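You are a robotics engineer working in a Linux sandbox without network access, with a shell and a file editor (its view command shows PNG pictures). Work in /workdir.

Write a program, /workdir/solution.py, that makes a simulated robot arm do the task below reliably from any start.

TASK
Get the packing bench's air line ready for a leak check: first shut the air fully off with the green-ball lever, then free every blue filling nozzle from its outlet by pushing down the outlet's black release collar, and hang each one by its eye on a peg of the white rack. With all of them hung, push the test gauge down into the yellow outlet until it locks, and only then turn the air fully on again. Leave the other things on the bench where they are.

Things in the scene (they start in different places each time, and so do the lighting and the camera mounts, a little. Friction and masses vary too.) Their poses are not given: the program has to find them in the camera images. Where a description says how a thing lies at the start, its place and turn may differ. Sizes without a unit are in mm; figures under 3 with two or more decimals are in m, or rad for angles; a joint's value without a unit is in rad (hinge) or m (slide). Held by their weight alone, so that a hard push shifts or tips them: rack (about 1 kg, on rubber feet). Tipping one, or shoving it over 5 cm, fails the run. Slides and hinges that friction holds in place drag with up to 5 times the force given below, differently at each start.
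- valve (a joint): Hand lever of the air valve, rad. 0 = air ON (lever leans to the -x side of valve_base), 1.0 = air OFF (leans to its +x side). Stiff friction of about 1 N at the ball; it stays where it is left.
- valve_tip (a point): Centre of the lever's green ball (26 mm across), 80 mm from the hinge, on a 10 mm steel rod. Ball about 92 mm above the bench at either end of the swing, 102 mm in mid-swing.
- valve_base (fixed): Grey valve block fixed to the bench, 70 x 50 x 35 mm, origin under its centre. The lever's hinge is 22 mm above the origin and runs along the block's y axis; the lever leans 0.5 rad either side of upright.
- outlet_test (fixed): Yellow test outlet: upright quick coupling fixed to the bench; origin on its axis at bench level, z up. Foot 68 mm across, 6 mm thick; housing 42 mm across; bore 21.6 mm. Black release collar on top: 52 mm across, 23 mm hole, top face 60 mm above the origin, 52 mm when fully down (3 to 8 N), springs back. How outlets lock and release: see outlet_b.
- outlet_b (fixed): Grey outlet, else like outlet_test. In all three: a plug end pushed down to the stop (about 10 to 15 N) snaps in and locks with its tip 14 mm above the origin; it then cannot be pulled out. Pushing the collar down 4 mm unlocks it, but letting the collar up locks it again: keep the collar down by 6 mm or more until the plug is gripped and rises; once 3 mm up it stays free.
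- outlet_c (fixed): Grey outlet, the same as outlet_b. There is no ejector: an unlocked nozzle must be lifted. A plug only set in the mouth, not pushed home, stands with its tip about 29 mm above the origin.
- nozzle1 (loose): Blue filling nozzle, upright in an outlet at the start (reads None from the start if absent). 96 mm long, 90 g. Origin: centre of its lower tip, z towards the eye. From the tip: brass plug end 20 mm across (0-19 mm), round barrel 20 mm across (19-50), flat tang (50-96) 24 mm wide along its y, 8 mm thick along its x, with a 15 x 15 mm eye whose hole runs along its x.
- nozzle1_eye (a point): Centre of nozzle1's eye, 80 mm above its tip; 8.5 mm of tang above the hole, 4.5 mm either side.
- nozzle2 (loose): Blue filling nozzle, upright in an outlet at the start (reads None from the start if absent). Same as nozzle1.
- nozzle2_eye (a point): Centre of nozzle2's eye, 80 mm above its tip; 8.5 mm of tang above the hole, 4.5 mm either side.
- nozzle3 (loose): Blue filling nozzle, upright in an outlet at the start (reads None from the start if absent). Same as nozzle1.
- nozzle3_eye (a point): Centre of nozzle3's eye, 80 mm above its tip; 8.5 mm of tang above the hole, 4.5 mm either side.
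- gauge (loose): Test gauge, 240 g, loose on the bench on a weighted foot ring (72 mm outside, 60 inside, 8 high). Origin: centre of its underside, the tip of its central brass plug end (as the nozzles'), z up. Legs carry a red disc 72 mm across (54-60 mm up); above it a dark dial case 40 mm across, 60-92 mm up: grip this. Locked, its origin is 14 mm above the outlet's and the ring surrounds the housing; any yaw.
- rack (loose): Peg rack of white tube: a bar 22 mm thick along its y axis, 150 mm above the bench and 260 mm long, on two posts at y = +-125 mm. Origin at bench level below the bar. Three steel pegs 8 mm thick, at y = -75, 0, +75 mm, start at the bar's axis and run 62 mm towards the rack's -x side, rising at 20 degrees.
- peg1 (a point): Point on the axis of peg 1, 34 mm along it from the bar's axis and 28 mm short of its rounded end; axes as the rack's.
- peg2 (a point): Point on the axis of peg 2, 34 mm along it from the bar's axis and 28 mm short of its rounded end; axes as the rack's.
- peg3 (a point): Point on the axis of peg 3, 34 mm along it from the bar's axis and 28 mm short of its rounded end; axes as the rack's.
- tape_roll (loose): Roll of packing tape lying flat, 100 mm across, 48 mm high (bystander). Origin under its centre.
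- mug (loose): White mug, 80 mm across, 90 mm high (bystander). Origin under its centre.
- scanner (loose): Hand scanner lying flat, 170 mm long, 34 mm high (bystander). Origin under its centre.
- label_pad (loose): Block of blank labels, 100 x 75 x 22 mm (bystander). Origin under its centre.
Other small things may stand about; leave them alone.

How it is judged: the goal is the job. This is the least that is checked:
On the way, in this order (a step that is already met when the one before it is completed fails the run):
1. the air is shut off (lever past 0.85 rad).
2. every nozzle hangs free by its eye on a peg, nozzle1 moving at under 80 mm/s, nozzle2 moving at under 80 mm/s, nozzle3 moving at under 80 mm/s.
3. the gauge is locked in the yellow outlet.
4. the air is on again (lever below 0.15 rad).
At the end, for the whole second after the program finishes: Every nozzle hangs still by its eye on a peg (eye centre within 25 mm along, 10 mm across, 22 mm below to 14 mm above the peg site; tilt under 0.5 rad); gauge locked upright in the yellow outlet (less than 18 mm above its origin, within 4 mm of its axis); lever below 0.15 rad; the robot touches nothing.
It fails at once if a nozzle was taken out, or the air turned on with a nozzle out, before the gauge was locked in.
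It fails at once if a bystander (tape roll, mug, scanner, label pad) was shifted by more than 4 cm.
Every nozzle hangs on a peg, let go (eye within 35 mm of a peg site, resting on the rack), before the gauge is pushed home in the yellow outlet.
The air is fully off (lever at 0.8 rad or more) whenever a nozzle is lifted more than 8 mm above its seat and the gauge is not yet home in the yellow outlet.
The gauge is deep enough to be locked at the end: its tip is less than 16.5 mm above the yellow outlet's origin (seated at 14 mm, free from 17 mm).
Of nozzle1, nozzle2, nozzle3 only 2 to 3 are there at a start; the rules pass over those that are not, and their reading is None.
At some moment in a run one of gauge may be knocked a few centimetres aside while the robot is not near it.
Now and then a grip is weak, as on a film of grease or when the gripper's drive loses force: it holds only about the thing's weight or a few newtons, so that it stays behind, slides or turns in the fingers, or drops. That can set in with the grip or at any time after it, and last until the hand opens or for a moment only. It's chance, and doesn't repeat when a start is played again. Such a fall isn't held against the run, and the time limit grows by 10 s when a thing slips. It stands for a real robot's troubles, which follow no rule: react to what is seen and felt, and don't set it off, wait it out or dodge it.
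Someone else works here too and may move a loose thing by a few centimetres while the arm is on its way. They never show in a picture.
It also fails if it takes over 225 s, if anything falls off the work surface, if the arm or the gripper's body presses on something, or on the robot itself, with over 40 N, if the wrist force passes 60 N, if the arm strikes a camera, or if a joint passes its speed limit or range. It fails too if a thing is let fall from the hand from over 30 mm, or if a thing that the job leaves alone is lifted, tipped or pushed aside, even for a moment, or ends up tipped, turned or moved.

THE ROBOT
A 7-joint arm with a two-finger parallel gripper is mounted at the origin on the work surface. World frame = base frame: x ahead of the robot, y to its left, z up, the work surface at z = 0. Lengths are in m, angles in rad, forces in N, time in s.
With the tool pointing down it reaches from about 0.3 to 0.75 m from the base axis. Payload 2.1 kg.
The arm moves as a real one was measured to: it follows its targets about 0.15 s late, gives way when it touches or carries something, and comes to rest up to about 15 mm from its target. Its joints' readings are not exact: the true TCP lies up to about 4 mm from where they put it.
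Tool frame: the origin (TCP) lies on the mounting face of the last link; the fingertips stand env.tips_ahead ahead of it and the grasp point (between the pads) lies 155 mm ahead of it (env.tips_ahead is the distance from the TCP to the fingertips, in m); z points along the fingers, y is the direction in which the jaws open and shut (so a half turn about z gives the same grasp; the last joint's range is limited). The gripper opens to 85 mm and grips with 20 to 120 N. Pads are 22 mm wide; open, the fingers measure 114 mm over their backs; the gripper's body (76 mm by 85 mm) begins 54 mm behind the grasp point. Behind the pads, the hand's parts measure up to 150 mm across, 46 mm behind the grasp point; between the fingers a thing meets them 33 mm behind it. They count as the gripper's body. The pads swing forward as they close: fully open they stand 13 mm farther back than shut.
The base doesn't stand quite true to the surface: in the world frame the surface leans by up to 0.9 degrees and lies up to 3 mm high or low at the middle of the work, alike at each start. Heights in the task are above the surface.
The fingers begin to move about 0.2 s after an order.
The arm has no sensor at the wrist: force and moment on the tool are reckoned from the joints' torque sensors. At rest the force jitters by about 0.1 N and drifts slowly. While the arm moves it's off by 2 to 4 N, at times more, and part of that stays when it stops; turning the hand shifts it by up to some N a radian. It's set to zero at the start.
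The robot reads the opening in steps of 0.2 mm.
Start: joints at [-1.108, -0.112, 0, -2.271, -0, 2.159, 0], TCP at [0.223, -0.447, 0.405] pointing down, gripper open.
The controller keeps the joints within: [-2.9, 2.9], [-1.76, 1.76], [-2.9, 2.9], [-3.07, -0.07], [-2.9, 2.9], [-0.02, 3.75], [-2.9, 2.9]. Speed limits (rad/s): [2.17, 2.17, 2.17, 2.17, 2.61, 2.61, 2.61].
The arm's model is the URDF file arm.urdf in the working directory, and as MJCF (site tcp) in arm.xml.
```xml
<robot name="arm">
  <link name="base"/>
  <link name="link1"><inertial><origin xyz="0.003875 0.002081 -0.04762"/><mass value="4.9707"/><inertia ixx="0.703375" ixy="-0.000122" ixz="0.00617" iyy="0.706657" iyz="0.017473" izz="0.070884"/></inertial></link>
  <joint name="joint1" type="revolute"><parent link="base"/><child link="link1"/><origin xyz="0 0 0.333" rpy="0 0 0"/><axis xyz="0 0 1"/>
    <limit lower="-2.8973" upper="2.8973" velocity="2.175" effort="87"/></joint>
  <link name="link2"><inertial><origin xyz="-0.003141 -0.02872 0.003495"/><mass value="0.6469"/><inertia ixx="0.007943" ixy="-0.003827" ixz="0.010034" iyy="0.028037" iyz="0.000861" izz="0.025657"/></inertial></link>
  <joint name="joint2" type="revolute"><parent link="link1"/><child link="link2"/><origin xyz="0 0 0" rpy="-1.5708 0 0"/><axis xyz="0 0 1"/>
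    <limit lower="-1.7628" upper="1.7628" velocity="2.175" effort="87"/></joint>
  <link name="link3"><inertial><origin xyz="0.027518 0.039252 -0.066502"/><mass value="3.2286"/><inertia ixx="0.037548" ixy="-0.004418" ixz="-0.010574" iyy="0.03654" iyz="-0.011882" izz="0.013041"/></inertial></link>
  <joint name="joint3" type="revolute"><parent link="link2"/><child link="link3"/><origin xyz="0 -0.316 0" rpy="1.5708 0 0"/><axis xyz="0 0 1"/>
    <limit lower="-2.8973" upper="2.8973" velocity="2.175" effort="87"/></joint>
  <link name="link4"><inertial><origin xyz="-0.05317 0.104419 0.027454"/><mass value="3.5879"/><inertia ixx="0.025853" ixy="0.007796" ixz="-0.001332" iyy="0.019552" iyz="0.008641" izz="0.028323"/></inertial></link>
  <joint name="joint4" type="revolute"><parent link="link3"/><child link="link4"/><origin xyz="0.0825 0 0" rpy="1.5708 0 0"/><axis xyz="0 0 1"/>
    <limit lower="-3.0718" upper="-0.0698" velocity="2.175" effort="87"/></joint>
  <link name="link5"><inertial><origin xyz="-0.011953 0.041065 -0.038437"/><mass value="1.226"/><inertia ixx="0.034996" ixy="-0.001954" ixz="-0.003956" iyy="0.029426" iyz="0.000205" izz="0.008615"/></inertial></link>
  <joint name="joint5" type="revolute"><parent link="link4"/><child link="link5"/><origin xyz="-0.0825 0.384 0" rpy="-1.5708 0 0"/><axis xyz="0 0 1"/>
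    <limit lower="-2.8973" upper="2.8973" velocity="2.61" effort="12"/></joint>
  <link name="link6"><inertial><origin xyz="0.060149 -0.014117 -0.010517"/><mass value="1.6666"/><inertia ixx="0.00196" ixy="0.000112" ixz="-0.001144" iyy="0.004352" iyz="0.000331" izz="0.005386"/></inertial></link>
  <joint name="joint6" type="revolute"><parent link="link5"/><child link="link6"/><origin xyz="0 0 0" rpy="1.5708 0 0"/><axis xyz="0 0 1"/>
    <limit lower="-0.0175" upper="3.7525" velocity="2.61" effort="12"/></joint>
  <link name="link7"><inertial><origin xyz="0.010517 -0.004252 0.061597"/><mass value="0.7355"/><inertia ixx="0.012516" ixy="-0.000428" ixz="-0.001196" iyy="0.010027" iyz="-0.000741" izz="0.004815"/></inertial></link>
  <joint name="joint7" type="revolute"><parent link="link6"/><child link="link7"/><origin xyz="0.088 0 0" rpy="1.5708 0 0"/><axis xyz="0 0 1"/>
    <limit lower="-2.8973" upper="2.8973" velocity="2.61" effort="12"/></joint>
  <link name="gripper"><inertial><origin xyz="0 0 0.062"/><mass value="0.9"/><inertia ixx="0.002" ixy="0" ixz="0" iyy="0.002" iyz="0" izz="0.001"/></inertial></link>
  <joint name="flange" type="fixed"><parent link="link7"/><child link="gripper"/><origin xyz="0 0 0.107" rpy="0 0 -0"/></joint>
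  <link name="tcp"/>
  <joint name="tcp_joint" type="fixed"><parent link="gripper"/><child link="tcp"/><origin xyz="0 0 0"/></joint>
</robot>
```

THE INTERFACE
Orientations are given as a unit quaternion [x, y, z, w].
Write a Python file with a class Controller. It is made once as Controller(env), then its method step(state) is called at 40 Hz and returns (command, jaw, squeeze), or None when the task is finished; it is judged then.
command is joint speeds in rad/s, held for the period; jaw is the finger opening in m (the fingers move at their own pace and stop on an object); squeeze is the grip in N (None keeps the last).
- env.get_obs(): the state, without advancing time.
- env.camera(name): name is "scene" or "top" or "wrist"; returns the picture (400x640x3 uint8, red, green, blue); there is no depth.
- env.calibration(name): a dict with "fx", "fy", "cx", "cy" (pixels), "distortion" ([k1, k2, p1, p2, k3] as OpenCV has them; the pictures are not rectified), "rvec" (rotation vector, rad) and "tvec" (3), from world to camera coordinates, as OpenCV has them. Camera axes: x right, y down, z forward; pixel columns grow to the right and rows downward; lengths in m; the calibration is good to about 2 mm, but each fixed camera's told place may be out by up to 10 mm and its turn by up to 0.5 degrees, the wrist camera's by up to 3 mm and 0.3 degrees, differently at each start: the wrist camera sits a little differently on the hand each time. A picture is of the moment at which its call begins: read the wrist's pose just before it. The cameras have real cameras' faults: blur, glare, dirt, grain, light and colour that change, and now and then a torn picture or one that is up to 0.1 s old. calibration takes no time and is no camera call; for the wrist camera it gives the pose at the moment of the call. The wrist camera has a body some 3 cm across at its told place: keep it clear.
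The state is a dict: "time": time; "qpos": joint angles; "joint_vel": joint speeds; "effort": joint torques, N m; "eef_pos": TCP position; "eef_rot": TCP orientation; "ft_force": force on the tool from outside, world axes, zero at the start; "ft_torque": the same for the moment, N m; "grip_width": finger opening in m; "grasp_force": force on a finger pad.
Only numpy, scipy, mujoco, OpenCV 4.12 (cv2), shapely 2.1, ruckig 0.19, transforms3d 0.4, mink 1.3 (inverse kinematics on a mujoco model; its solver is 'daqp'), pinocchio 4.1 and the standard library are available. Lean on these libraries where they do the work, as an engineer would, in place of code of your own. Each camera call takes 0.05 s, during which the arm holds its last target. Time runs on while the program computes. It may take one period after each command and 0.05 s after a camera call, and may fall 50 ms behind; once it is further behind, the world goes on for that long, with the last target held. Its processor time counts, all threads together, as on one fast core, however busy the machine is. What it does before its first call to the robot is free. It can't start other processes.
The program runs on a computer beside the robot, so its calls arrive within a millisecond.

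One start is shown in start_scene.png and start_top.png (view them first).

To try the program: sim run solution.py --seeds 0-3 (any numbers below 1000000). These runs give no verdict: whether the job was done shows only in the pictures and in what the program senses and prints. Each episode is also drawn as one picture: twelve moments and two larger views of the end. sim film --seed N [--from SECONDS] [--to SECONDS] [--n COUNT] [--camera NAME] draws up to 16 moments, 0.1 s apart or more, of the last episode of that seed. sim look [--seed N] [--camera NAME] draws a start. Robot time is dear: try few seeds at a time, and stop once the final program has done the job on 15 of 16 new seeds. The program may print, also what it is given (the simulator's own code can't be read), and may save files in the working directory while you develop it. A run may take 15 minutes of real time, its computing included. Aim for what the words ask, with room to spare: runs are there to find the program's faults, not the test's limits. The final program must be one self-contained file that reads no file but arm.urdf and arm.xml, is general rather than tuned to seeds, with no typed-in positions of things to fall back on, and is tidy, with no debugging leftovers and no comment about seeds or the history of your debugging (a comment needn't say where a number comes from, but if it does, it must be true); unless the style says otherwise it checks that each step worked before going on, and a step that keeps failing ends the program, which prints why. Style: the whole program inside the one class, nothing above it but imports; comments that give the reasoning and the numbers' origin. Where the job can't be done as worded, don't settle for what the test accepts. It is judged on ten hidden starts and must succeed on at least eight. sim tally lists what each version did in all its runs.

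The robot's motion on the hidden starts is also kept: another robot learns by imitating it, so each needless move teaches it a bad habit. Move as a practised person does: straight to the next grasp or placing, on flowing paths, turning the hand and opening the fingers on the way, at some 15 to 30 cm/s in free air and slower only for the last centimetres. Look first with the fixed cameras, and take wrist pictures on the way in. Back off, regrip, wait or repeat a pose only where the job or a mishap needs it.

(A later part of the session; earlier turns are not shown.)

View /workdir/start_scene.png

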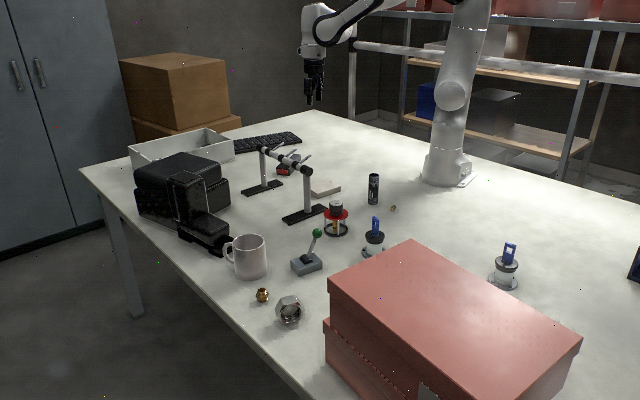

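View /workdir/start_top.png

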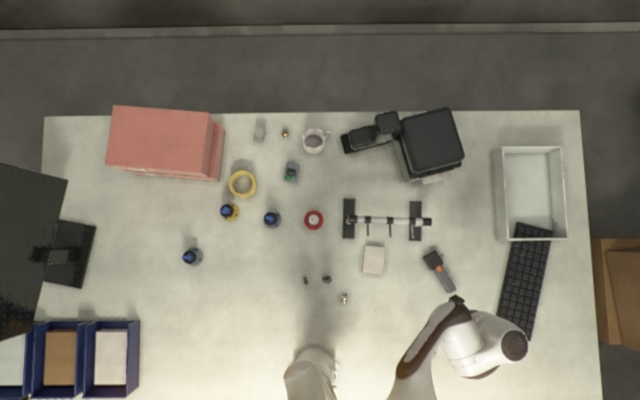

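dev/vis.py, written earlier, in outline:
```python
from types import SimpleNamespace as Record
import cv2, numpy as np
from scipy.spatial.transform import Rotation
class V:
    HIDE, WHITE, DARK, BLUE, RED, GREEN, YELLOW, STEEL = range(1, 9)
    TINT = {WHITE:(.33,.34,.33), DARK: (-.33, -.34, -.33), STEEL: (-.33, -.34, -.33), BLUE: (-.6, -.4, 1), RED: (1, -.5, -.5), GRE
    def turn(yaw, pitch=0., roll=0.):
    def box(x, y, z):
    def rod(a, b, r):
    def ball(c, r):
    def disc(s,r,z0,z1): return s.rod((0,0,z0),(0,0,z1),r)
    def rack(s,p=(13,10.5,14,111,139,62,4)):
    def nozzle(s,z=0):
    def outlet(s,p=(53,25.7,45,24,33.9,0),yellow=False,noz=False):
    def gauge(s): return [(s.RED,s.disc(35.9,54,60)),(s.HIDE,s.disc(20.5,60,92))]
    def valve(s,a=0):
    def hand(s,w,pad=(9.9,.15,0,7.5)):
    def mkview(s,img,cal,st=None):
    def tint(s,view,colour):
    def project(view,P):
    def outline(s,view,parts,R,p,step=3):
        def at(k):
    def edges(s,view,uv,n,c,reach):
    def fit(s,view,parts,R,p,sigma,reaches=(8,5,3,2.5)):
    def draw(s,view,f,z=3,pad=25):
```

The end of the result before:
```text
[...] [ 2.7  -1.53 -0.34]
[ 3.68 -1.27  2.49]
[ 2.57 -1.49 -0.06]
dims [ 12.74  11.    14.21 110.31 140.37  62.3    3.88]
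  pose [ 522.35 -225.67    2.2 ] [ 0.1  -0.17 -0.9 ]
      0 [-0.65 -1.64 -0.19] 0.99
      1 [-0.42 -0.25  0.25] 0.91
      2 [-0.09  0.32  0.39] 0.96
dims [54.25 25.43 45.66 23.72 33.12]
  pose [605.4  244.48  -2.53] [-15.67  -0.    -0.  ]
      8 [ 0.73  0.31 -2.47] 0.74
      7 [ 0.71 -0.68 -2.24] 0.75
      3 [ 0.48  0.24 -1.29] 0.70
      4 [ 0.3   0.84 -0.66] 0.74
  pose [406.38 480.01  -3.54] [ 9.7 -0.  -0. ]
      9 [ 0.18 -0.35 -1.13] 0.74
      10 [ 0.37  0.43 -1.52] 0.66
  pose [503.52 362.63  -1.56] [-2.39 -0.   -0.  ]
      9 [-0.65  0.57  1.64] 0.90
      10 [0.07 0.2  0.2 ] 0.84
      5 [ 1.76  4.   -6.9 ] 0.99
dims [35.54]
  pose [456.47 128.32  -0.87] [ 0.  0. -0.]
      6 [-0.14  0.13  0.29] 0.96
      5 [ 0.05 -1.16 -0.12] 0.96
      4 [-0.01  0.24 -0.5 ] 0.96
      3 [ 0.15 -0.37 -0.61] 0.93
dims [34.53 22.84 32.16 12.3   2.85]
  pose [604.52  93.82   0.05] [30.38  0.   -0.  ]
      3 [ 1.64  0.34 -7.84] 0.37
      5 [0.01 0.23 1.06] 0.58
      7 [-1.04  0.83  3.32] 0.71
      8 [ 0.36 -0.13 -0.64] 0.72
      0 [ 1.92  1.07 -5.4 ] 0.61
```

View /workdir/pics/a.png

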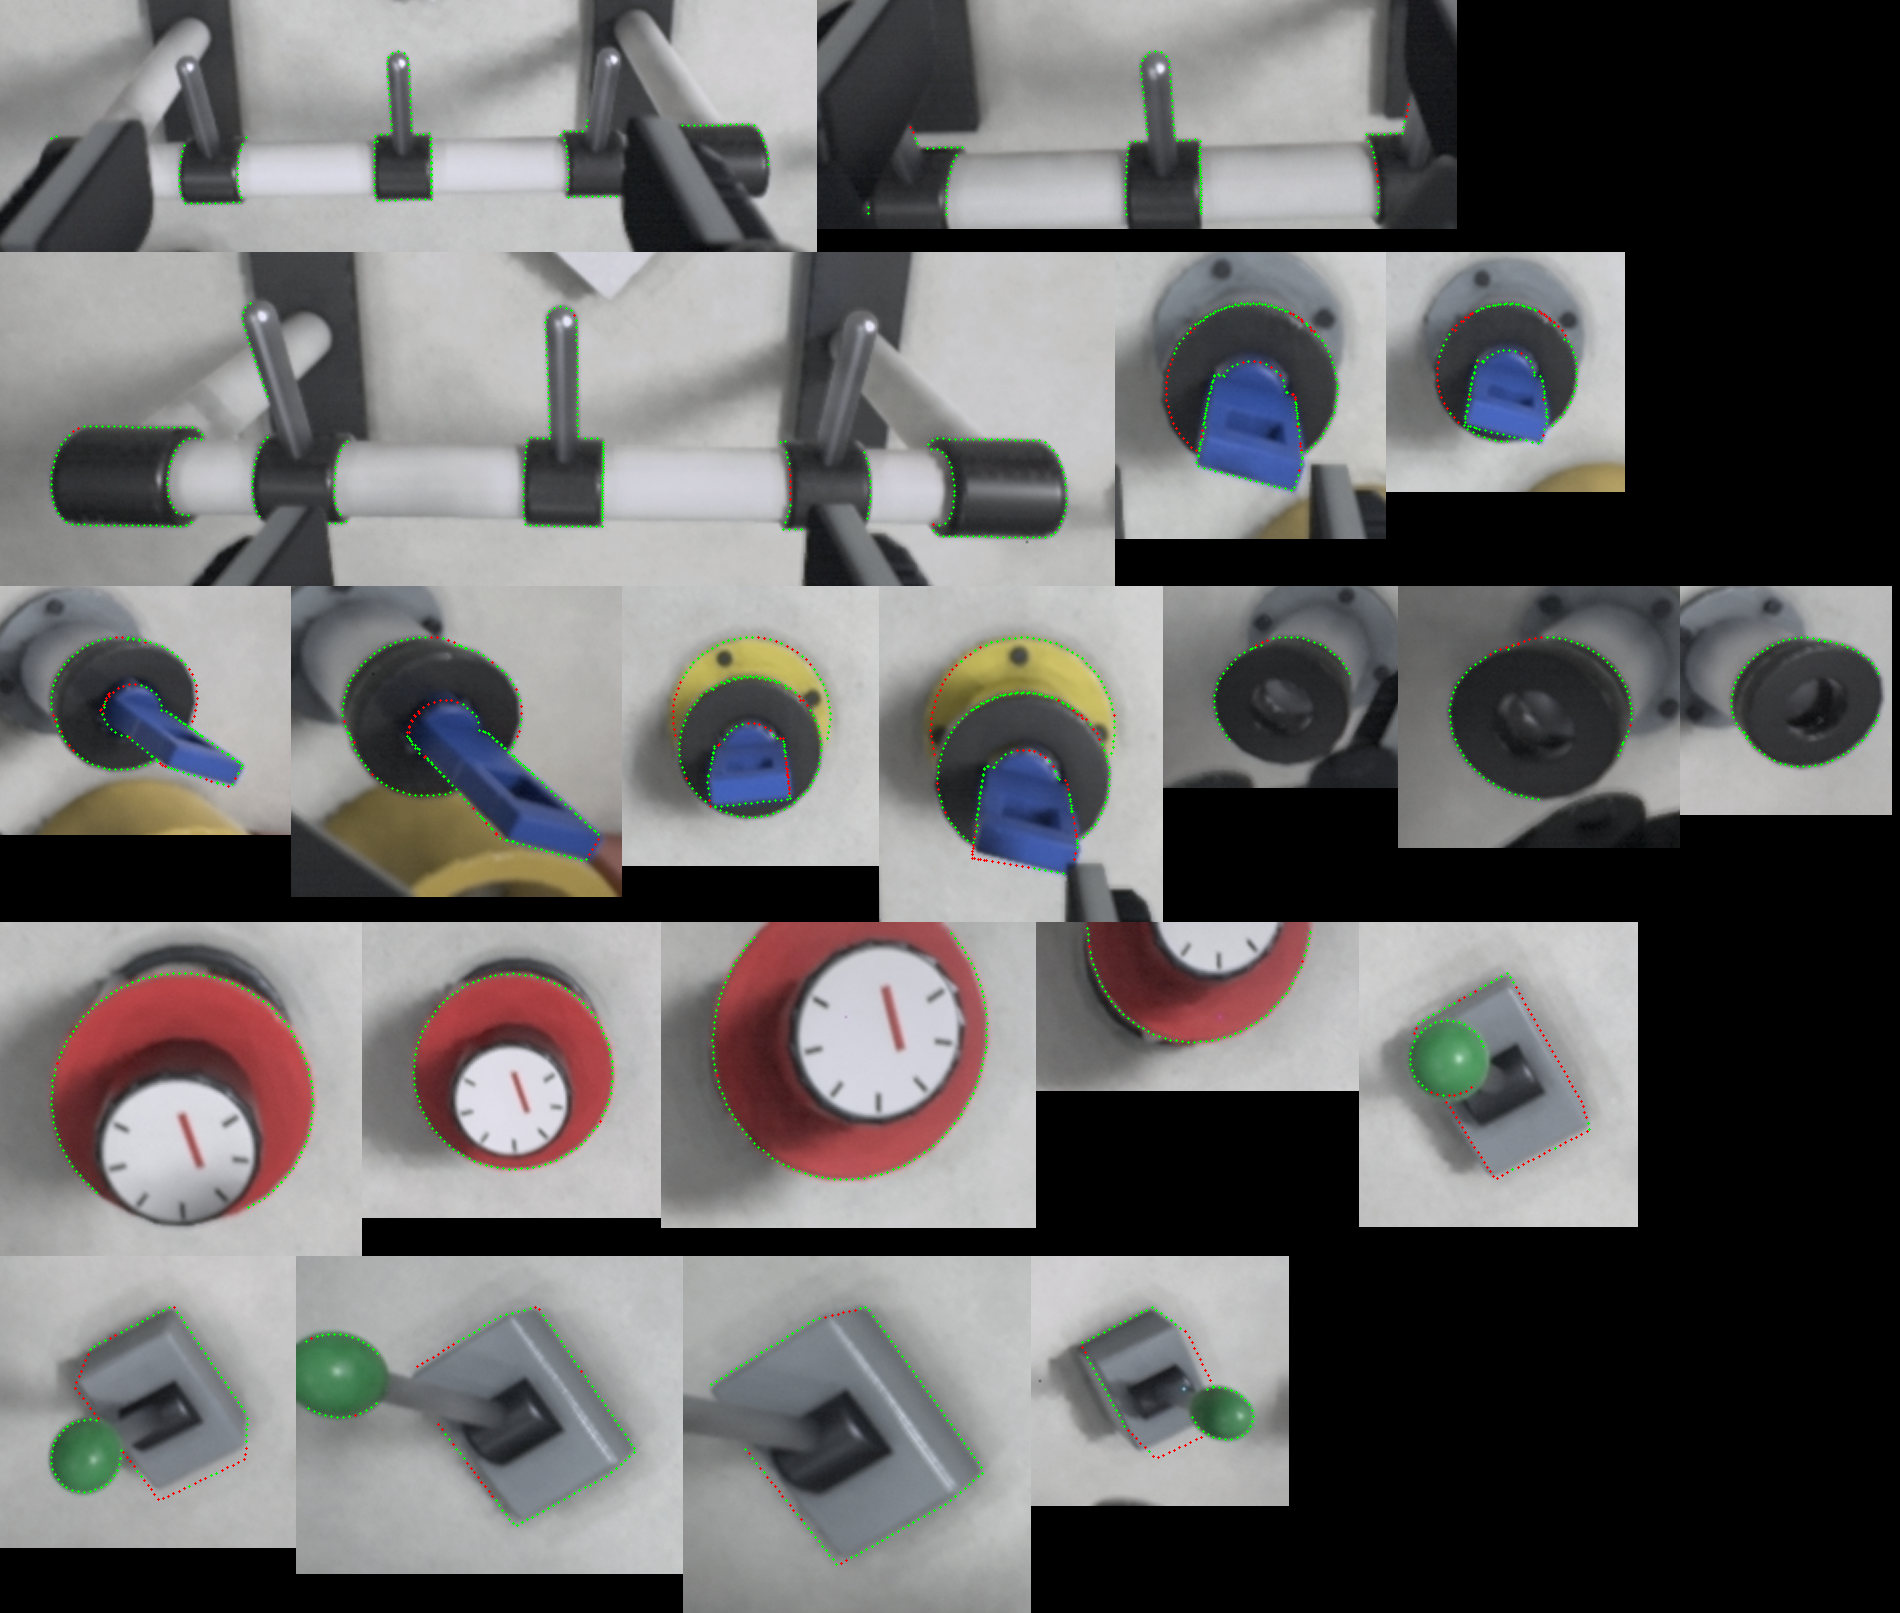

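```bash
cd /workdir; cat > dev/v8.py <<'E'
import sys,pickle,time,glob;sys.path.insert(0,'dev')
from vis import *
np.set_printoptions(precision=2,suppress=True,linewidth=220)
CELL=.003;CORNER=np.array([.15,-.7]);SIZE=(240,470)
def plan(view,img,z):
    M=view.K@np.c_[view.R[:,1]*CELL,view.R[:,0]*CELL,view.R@[*CORNER,z]+view.t]
    return cv2.warpPerspective(img,M,SIZE[::-1],flags=cv2.INTER_LINEAR|cv2.WARP_INVERSE_MAP,borderMode=cv2.BORDER_REPLICATE)
def ring(f,a,b):
    k=np.arange(-int(b/3),int(b/3)+1)*3;r=np.hypot(k[:,None],k);K=((r>=a)&(r<=b)).astype('f4');return cv2.filter2D(f,-1,K/K.sum())
X,Y=np.meshgrid(CORNER[0]+CELL*np.arange(SIZE[0]),CORNER[1]+CELL*np.arange(SIZE[1]),indexing='ij');area=(X>.25)&(np.hypot(X,Y)<.78)&(np.hypot(X,Y)>.3)
def peaks(f,n):
    f=np.where(area,f,-1);o=[]
    for _ in range(n):
        i=np.unravel_index(f.argmax(),f.shape);o.append((X[i],Y[i],f[i]));f[np.hypot(X-X[i],Y-Y[i])<.06]=-1
    return np.array(o)
s=V();L=[]
for fn in sorted(glob.glob('data/p/*.pkl')):
    d=pickle.load(open(fn,'rb'));t0=time.time();a,b,c=d['top'];im=np.maximum(np.minimum(a,b),np.minimum(np.maximum(a,b),c));v=s.mkview(im,d['top_cal'])
    v.bench=np.median(v.img[140:320:3,150:480:3].reshape(-1,3),0)
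    f=cv2.GaussianBlur((v.img/v.bench).astype('f4'),(0,0),.7);r,g,b=cv2.split(f);lum=(r+g+b)/3
    m=plan(v,g-np.maximum(r,b),.092);ball=peaks(ring(m,0,11)-ring(m,20,30),2)
    m=plan(v,r-np.maximum(g,b),.06);gau=peaks(ring(m,24,34)-np.maximum(ring(m,0,14),ring(m,42,52)),2)
    l=plan(v,lum,.06);dark=np.maximum(1-ring(l,0,24)/ring(l,42,54),0)
    m=plan(v,np.minimum(r,g)-b,.01);yel=peaks((ring(m,0,36)-2*np.maximum(ring(m,44,56),0))*np.minimum(cv2.dilate(dark,np.ones((5,5)))/.25,1),2)
    m=plan(v,b-(r+g)/2,.09);bl=ring(m,0,9)-np.maximum(ring(m,20,30),ring(m,42,54));dk=cv2.dilate(dark,np.ones((5,5)));noz=peaks(bl*np.minimum(dk/.2,1)/(dk+.1),4)
    lo=cv2.blur(plan(v,lum,.005),(5,5));hi=cv2.blur(plan(v,lum,.15),(3,3));best=[]
    def tap(m,yaw,x,y):
        i,j=np.rint((np.array([[np.cos(yaw),-np.sin(yaw)],[np.sin(yaw),np.cos(yaw)]])@[x,y])/3).astype(int);return m[70+i:70+i+SIZE[0]:2,70+j:70+j+SIZE[1]:2]
    lo,hi=np.pad(lo,70,'edge'),np.pad(hi,70,'edge')
    sat=lambda a:np.clip(a,-.25,.25)
    for yaw in np.arange(-1.5,1.5,.06):
        sc=sum(sat(np.minimum(tap(lo,yaw,x,y-36),tap(lo,yaw,x,y+36))-tap(lo,yaw,x,y)) for x in(-55,-30,30,55) for y in(-125,125))
        sc=sc+sum(sat(tap(hi,yaw,0,y+e)-tap(hi,yaw,0,y)) for y in(-75,0,75) for e in(-24,24))
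        sc=np.where(area[::2,::2],sc/14,-1);i=np.unravel_index(sc.argmax(),sc.shape);best.append((sc[i],X[::2,::2][i],Y[::2,::2][i],yaw))
    best=np.array(best);rk=best[best[:,0].argmax()];oth=best[np.hypot(*(best[:,1:3]-rk[1:3]).T)>.06,0].max()
    print(fn[-7:-4],'ball',ball[:,2],'gauge',gau[:,2],'yel',yel[:,2],'noz',noz[:,2],'rack',rk,'%.2f %.2fs'%(oth,time.time()-t0))
    im=v.img.copy()
    for p,z,c in [(ball[0],.092,(0,255,0)),(gau[0],.06,(255,0,0)),(yel[0],.01,(255,200,0))]+[(n,.09,(0,0,255)) for n in noz if n[2]>.08]+[(rk[1:3]+s.turn(rk[3])[:2,1]*k,.15,(255,0,255)) for k in(-.075,.075)]:
        cv2.circle(im,tuple(s.project(v,np.r_[p[:2],z]).astype(int)),15 if z<.02 else 8,c)
    L.append(im[130:300,160:476])
sheet(L,'pics/a.png')
E
python3 dev/v8.py
```

View /workdir/pics/a.png

```text
000 ball [0.26 0.06] gauge [0.28 0.03] yel [0.11 0.02] noz [0.41 0.41 0.31 0.15] rack [ 0.25  0.53 -0.23  0.  ] 0.11 0.36s
001 ball [0.34 0.15] gauge [0.31 0.03] yel [0.11 0.05] noz [0.41 0.4  0.31 0.19] rack [ 0.23  0.65 -0.13 -0.06] 0.12 0.23s
002 ball [0.27 0.15] gauge [0.27 0.04] yel [0.07 0.02] noz [0.38 0.37 0.21 0.14] rack [ 0.25  0.56 -0.29 -0.06] 0.13 0.23s
003 ball [0.34 0.22] gauge [0.32 0.04] yel [0.13 0.02] noz [0.37 0.32 0.25 0.14] rack [ 0.25  0.58 -0.19  0.18] 0.14 0.24s
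004 ball [0.3  0.13] gauge [0.3  0.04] yel [0.1  0.01] noz [0.57 0.37 0.29 0.29] rack [ 0.25  0.56 -0.12 -0.18] 0.11 0.23s
005 ball [0.28 0.16] gauge [0.26 0.03] yel [0.05 0.01] noz [0.46 0.43 0.33 0.2 ] rack [ 0.25  0.57 -0.27 -0.12] 0.14 0.24s
006 ball [0.27 0.19] gauge [0.26 0.04] yel [0.14 0.03] noz [0.45 0.4  0.39 0.37] rack [ 0.24  0.61 -0.2  -0.12] 0.12 0.22s
007 ball [0.33 0.18] gauge [0.34 0.04] yel [0.04 0.02] noz [0.4  0.4  0.31 0.16] rack [ 0.22  0.67 -0.15 -0.18] 0.13 0.23s
008 ball [0.27 0.17] gauge [0.26 0.04] yel [0.09 0.03] noz [0.35 0.35 0.34 0.29] rack [ 0.25  0.55 -0.35 -0.18] 0.11 0.32s
009 ball [0.27 0.19] gauge [0.27 0.05] yel [0.04 0.03] noz [0.4  0.4  0.34 0.21] rack [ 0.23  0.68 -0.12 -0.12] 0.14 0.28s
010 ball [0.28 0.14] gauge [0.3  0.04] yel [0.11 0.01] noz [0.51 0.43 0.32 0.13] rack [ 0.24  0.67 -0.11  0.06] 0.13 0.24s
011 ball [0.17 0.1 ] gauge [0.16 0.03] yel [0.04 0.01] noz [0.5  0.34 0.25 0.17] rack [ 0.24  0.5  -0.36 -0.06] 0.11 0.29s
012 ball [0.28 0.19] gauge [0.29 0.04] yel [0.14 0.02] noz [0.54 0.44 0.39 0.36] rack [ 0.25  0.56 -0.27 -0.12] 0.13 0.23s
013 ball [0.28 0.13] gauge [0.27 0.03] yel [0.02 0.02] noz [0.38 0.37 0.23 0.11] rack [ 0.25  0.58 -0.19 -0.06] 0.11 0.24s
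014 ball [0.21 0.17] gauge [0.15 0.03] yel [0.1  0.03] noz [0.46 0.34 0.34 0.18] rack [ 0.25  0.59 -0.12  0.24] 0.14 0.23s
015 ball [0.27 0.15] gauge [0.26 0.03] yel [0.12 0.02] noz [0.45 0.41 0.36 0.2 ] rack [ 0.25  0.54 -0.18 -0.06] 0.12 0.22s
016 ball [0.28 0.16] gauge [0.31 0.04] yel [0.16 0.02] noz [0.53 0.48 0.42 0.22] rack [ 0.25  0.58 -0.33 -0.18] 0.15 0.28s
017 ball [0.3  0.18] gauge [0.29 0.04] yel [0.09 0.01] noz [0.35 0.32 0.32 0.21] rack [ 0.23  0.7  -0.1   0.06] 0.12 0.24s
018 ball [0.3 0.2] gauge [0.3  0.05] yel [0.08 0.02] noz [0.63 0.43 0.23 0.13] rack [ 0.25  0.58 -0.16 -0.06] 0.11 0.23s
019 ball [0.29 0.16] gauge [0.26 0.04] yel [0.08 0.02] noz [0.4  0.36 0.36 0.21] rack [ 0.23  0.68 -0.13  0.  ] 0.11 0.31s
020 ball [0.22 0.19] gauge [0.26 0.03] yel [0.04 0.02] noz [0.52 0.4  0.38 0.27] rack [ 0.25  0.64 -0.1   0.12] 0.12 0.25s
021 ball [0.26 0.13] gauge [0.29 0.04] yel [0.11 0.02] noz [0.42 0.33 0.32 0.29] rack [ 0.25  0.5  -0.26  0.  ] 0.14 0.25s
022 ball [0.19 0.06] gauge [0.05 0.02] yel [0.1  0.01] noz [0.48 0.4  0.34 0.32] rack [ 0.25  0.5  -0.32  0.24] 0.14 0.26s
023 ball [0.32 0.2 ] gauge [0.3  0.04] yel [0.09 0.03] noz [0.52 0.46 0.38 0.18] rack [ 0.25  0.57 -0.29  0.  ] 0.12 0.27s
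024 ball [0.28 0.19] gauge [0.3  0.04] yel [0.06 0.03] noz [0.48 0.4  0.38 0.32] rack [ 0.25  0.56 -0.24 -0.06] 0.13 0.23s
025 ball [0.34 0.17] gauge [0.3  0.04] yel [0.1  0.02] noz [0.41 0.4  0.3  0.2 ] rack [ 0.25  0.57 -0.35  0.06] 0.12 0.22s
026 ball [0.28 0.15] gauge [0.25 0.03] yel [0.11 0.03] noz [0.44 0.33 0.3  0.14] rack [ 0.25  0.53 -0.35  0.  ] 0.14 0.24s
027 ball [0.27 0.15] gauge [0.28 0.04] yel [0.1  0.02] noz [0.35 0.35 0.33 0.17] rack [ 0.25  0.61 -0.14  0.24] 0.17 0.26s
028 ball [0.3  0.15] gauge [0.32 0.03] yel [0.12 0.02] noz [0.51 0.38 0.33 0.26] rack [ 0.24  0.56 -0.32  0.06] 0.14 0.21s
029 ball [0.32 0.16] gauge [0.31 0.03] yel [0.14 0.02] noz [0.42 0.35 0.3  0.29] rack [ 0.25  0.53 -0.14  0.  ] 0.12 0.21s
030 ball [0.31 0.14] gauge [0.29 0.04] yel [0.06 0.02] noz [0.4  0.38 0.37 0.34] rack [ 0.25  0.52 -0.33  0.06] 0.13 0.23s
031 ball [0.31 0.13] gauge [0.36 0.04] yel [0.1  0.02] noz [0.56 0.42 0.28 0.27] rack [ 0.23  0.65 -0.15  0.  ] 0.11 0.31s
032 ball [0.28 0.12] gauge [0.26 0.02] yel [0.11 0.04] noz [0.32 0.3  0.18 0.1 ] rack [ 0.25  0.54 -0.27  0.18] 0.11 0.33s
033 ball [0.24 0.18] gauge [0.3  0.04] yel [0.06 0.03] noz [0.45 0.39 0.36 0.19] rack [ 0.25  0.52 -0.24 -0.12] 0.10 0.35s
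034 ball [0.33 0.18] gauge [0.35 0.04] yel [0.13 0.02] noz [0.55 0.46 0.41 0.36] rack [ 0.23  0.64 -0.16 -0.18] 0.12 0.24s
035 ball [0.19 0.15] gauge [0.2  0.04] yel [0.05 0.02] noz [0.44 0.42 0.37 0.15] rack [ 0.25  0.54 -0.17 -0.06] 0.12 0.22s
```

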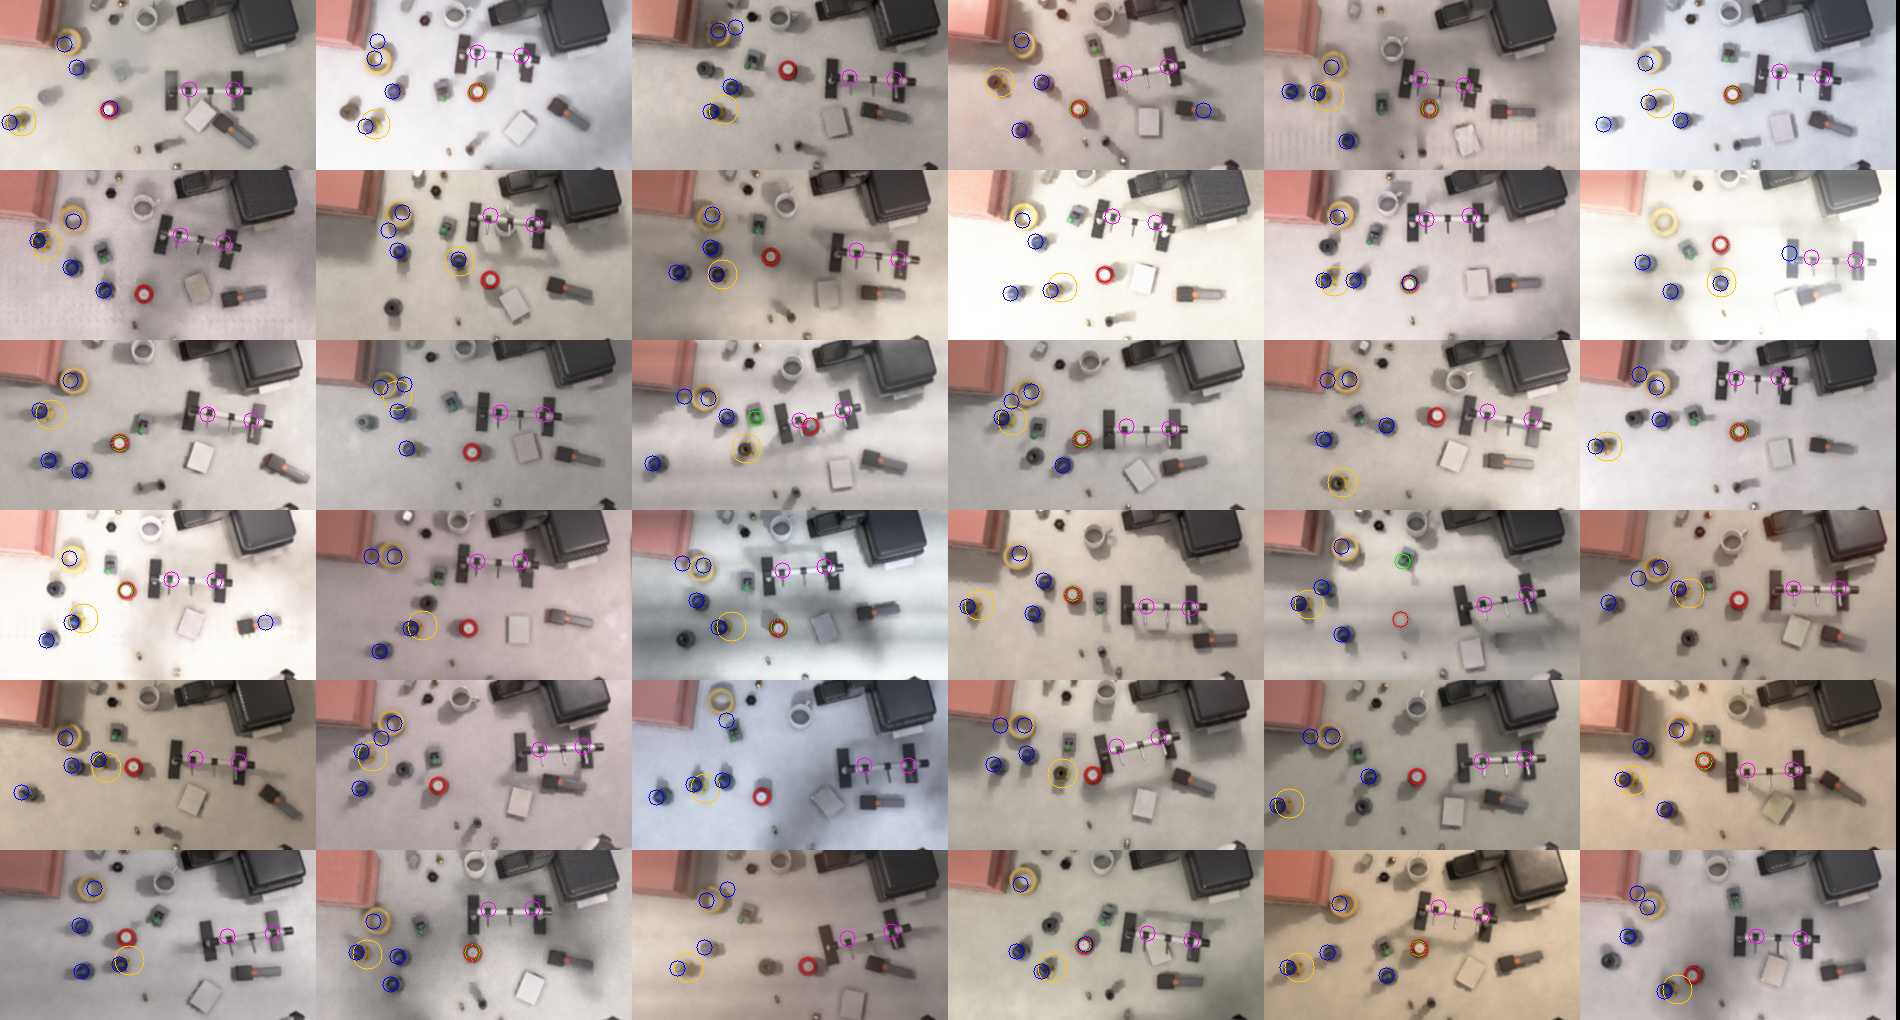

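```bash
cd /workdir; python3 - <<'E'
s=open('dev/v8.py').read()
a=s.index("    m=plan(v,g-np");b=s.index("    lo=cv2.blur")
s=s[:a]+"""    pos=lambda a:np.maximum(a,0)
    m=plan(v,g-np.maximum(r,b),.092);ball=peaks(ring(m,0,11)-ring(pos(m),20,30),2)
    m=pos(plan(v,r-np.maximum(g,b),.06));gau=peaks(ring(m,24,34)-np.maximum(ring(m,0,14),ring(m,42,52)),2)
    l=plan(v,lum,.06);dark=pos(1-ring(l,12,25)/ring(l,36,50))
    y=pos(np.minimum(r,g)-b);m=plan(v,y,.04);tape=peaks(ring(m,38,50)-np.maximum(ring(m,0,24),ring(m,58,68)),2)
    m=plan(v,y,.015)*(np.hypot(X-tape[0,0],Y-tape[0,1])>.06);yel=peaks(pos(ring(m,20,36)-ring(m,46,58))*dark,2)
    m=plan(v,b-np.maximum(r,g),.09);bl=ring(m,0,9)-np.maximum(ring(np.maximum(m,-.04),18,28),ring(pos(m),42,54));dk=cv2.dilate(dark,np.ones((5,5)))
    noz=peaks(bl*np.minimum(dk/.2,1)/(dk+.2)*(np.hypot(X-tape[0,0],Y-tape[0,1])>.07)*(np.hypot(X-gau[0,0],Y-gau[0,1])>.05),4)
"""+s[b:]
s=s.replace("np.clip(a,-.25,.25)","a/(.2+abs(a))").replace("'yel',yel[:,2]","'yel',yel[:,2]*10,'tape',tape[:,2]").replace("n[2]>.08","n[2]>.1")
open('dev/v8.py','w').write(s)
E
python3 dev/v8.py
```

View /workdir/pics/a.png

```text
000 ball [0.04 0.01] gauge [0.28 0.03] yel [0.43 0.03] tape [0.17 0.06] noz [0.33 0.32 0.06 0.04] rack [ 0.71  0.53 -0.22  0.  ] 0.29 0.42s
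001 ball [0.15 0.02] gauge [0.3  0.03] yel [0.56 0.18] tape [0.21 0.06] noz [0.33 0.27 0.03 0.03] rack [ 0.65  0.65 -0.13 -0.06] 0.32 0.39s
002 ball [0.15 0.01] gauge [0.27 0.04] yel [0.65 0.08] tape [0.12 0.06] noz [0.29 0.28 0.03 0.03] rack [ 0.75  0.56 -0.3   0.  ] 0.35 0.39s
003 ball [0.16 0.01] gauge [0.32 0.04] yel [0.62 0.07] tape [0.16 0.04] noz [0.24 0.19 0.08 0.05] rack [ 0.74  0.58 -0.19  0.18] 0.34 0.39s
004 ball [0.13 0.03] gauge [0.28 0.04] yel [0.77 0.06] tape [0.19 0.08] noz [0.38 0.28 0.23 0.06] rack [ 0.72  0.56 -0.11 -0.18] 0.29 0.40s
005 ball [0.15 0.  ] gauge [0.26 0.03] yel [0.3  0.03] tape [0.14 0.04] noz [0.34 0.3  0.27 0.05] rack [ 0.71  0.56 -0.27 -0.12] 0.35 0.41s
006 ball [0.18 0.02] gauge [0.25 0.03] yel [0.89 0.06] tape [0.22 0.09] noz [0.3  0.29 0.29 0.06] rack [ 0.68  0.62 -0.2  -0.18] 0.35 0.42s
007 ball [0.18 0.01] gauge [0.34 0.04] yel [0.66 0.05] tape [0.19 0.02] noz [0.32 0.32 0.04 0.03] rack [ 0.63  0.67 -0.15 -0.06] 0.32 0.41s
008 ball [0.15 0.02] gauge [0.25 0.03] yel [0.85 0.13] tape [0.21 0.07] noz [0.27 0.27 0.23 0.07] rack [ 0.74  0.55 -0.35 -0.12] 0.31 0.41s
009 ball [0.18 0.  ] gauge [0.27 0.04] yel [0.32 0.06] tape [0.19 0.03] noz [0.3  0.29 0.28 0.06] rack [ 0.67  0.68 -0.12 -0.12] 0.36 0.41s
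010 ball [0.13 0.02] gauge [0.28 0.03] yel [0.74 0.03] tape [0.2  0.08] noz [0.37 0.33 0.07 0.05] rack [ 0.68  0.67 -0.11  0.  ] 0.34 0.41s
011 ball [0.1  0.01] gauge [0.16 0.02] yel [0.45 0.01] tape [0.14 0.02] noz [0.36 0.26 0.19 0.09] rack [ 0.61  0.5  -0.36  0.  ] 0.26 0.42s
012 ball [0.18 0.01] gauge [0.29 0.04] yel [0.79 0.03] tape [0.2  0.08] noz [0.36 0.32 0.3  0.06] rack [ 0.71  0.56 -0.27 -0.12] 0.34 0.41s
013 ball [0.11 0.01] gauge [0.27 0.03] yel [0.31 0.04] tape [0.14 0.03] noz [0.28 0.28 0.06 0.04] rack [ 0.73  0.58 -0.18 -0.06] 0.43 0.40s
014 ball [0.2  0.02] gauge [0.15 0.03] yel [0.66 0.03] tape [0.2  0.03] noz [0.35 0.26 0.04 0.04] rack [ 0.74  0.59 -0.12  0.24] 0.38 0.41s
015 ball [0.14 0.01] gauge [0.26 0.03] yel [0.76 0.06] tape [0.2  0.07] noz [0.31 0.31 0.02 0.01] rack [ 0.72  0.54 -0.18  0.  ] 0.31 0.41s
016 ball [0.15 0.01] gauge [0.31 0.04] yel [0.88 0.03] tape [0.22 0.05] noz [0.4  0.38 0.09 0.08] rack [ 0.72  0.57 -0.32 -0.12] 0.38 0.41s
017 ball [0.17 0.01] gauge [0.29 0.04] yel [0.45 0.04] tape [0.2  0.05] noz [0.27 0.25 0.03 0.03] rack [ 0.66  0.7  -0.1   0.  ] 0.32 0.42s
018 ball [0.18 0.01] gauge [0.29 0.04] yel [0.73 0.05] tape [0.19 0.08] noz [0.44 0.33 0.08 0.05] rack [ 0.71  0.59 -0.15 -0.06] 0.31 0.41s
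019 ball [0.16 0.02] gauge [0.26 0.05] yel [0.66 0.02] tape [0.21 0.06] noz [0.3  0.28 0.01 0.01] rack [ 0.64  0.68 -0.13  0.  ] 0.30 0.41s
020 ball [0.18 0.01] gauge [0.24 0.03] yel [0.53 0.03] tape [0.23 0.05] noz [0.39 0.28 0.1  0.1 ] rack [ 0.75  0.64 -0.1   0.18] 0.30 0.41s
021 ball [0.12 0.01] gauge [0.28 0.04] yel [0.68 0.04] tape [0.19 0.06] noz [0.32 0.27 0.27 0.06] rack [ 0.76  0.5  -0.26  0.06] 0.37 0.36s
022 ball [0.17 0.01] gauge [0.03 0.03] yel [0.69 0.02] tape [0.2  0.06] noz [0.37 0.26 0.08 0.06] rack [ 0.72  0.51 -0.32  0.18] 0.39 0.26s
023 ball [0.16 0.01] gauge [0.3  0.04] yel [0.64 0.03] tape [0.22 0.05] noz [0.38 0.38 0.06 0.04] rack [ 0.74  0.57 -0.29  0.  ] 0.32 0.27s
024 ball [0.18 0.01] gauge [0.3  0.03] yel [0.54 0.06] tape [0.19 0.05] noz [0.36 0.31 0.31 0.08] rack [ 0.76  0.56 -0.23 -0.06] 0.35 0.26s
025 ball [0.16 0.03] gauge [0.3  0.03] yel [0.52 0.09] tape [0.23 0.06] noz [0.29 0.24 0.07 0.06] rack [ 0.69  0.57 -0.35  0.  ] 0.30 0.27s
026 ball [0.14 0.01] gauge [0.25 0.03] yel [0.08 0.05] tape [0.08 0.04] noz [0.25 0.23 0.05 0.04] rack [ 0.69  0.53 -0.35  0.06] 0.36 0.27s
027 ball [0.14 0.01] gauge [0.28 0.04] yel [0.64 0.04] tape [0.2  0.02] noz [0.3  0.29 0.08 0.05] rack [ 0.73  0.61 -0.15  0.24] 0.44 0.27s
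028 ball [0.14 0.01] gauge [0.31 0.05] yel [0.66 0.02] tape [0.18 0.07] noz [0.36 0.29 0.11 0.07] rack [ 0.69  0.56 -0.32  0.  ] 0.37 0.26s
029 ball [0.15 0.02] gauge [0.31 0.03] yel [0.76 0.11] tape [0.18 0.07] noz [0.34 0.25 0.23 0.06] rack [ 0.74  0.53 -0.14  0.06] 0.31 0.27s
030 ball [0.14 0.01] gauge [0.29 0.03] yel [0.76 0.04] tape [0.2  0.05] noz [0.29 0.28 0.28 0.04] rack [ 0.74  0.52 -0.33  0.18] 0.35 0.26s
031 ball [0.12 0.02] gauge [0.33 0.04] yel [0.66 0.03] tape [0.21 0.07] noz [0.39 0.31 0.22 0.06] rack [ 0.67  0.65 -0.15  0.  ] 0.31 0.26s
032 ball [0.11 0.02] gauge [0.26 0.02] yel [0.28 0.19] tape [0.16 0.04] noz [0.2  0.11 0.04 0.03] rack [ 0.72  0.53 -0.27  0.24] 0.26 0.26s
033 ball [0.17 0.01] gauge [0.29 0.04] yel [0.57 0.04] tape [0.21 0.06] noz [0.36 0.29 0.09 0.09] rack [ 0.72  0.52 -0.24 -0.12] 0.30 0.30s
034 ball [0.17 0.01] gauge [0.35 0.04] yel [0.74 0.06] tape [0.2  0.08] noz [0.4  0.35 0.33 0.08] rack [ 0.64  0.64 -0.15 -0.18] 0.35 0.27s
035 ball [0.14 0.02] gauge [0.19 0.03] yel [0.53 0.04] tape [0.22 0.05] noz [0.33 0.31 0.04 0.04] rack [ 0.73  0.55 -0.17 -0.06] 0.32 0.26s
```

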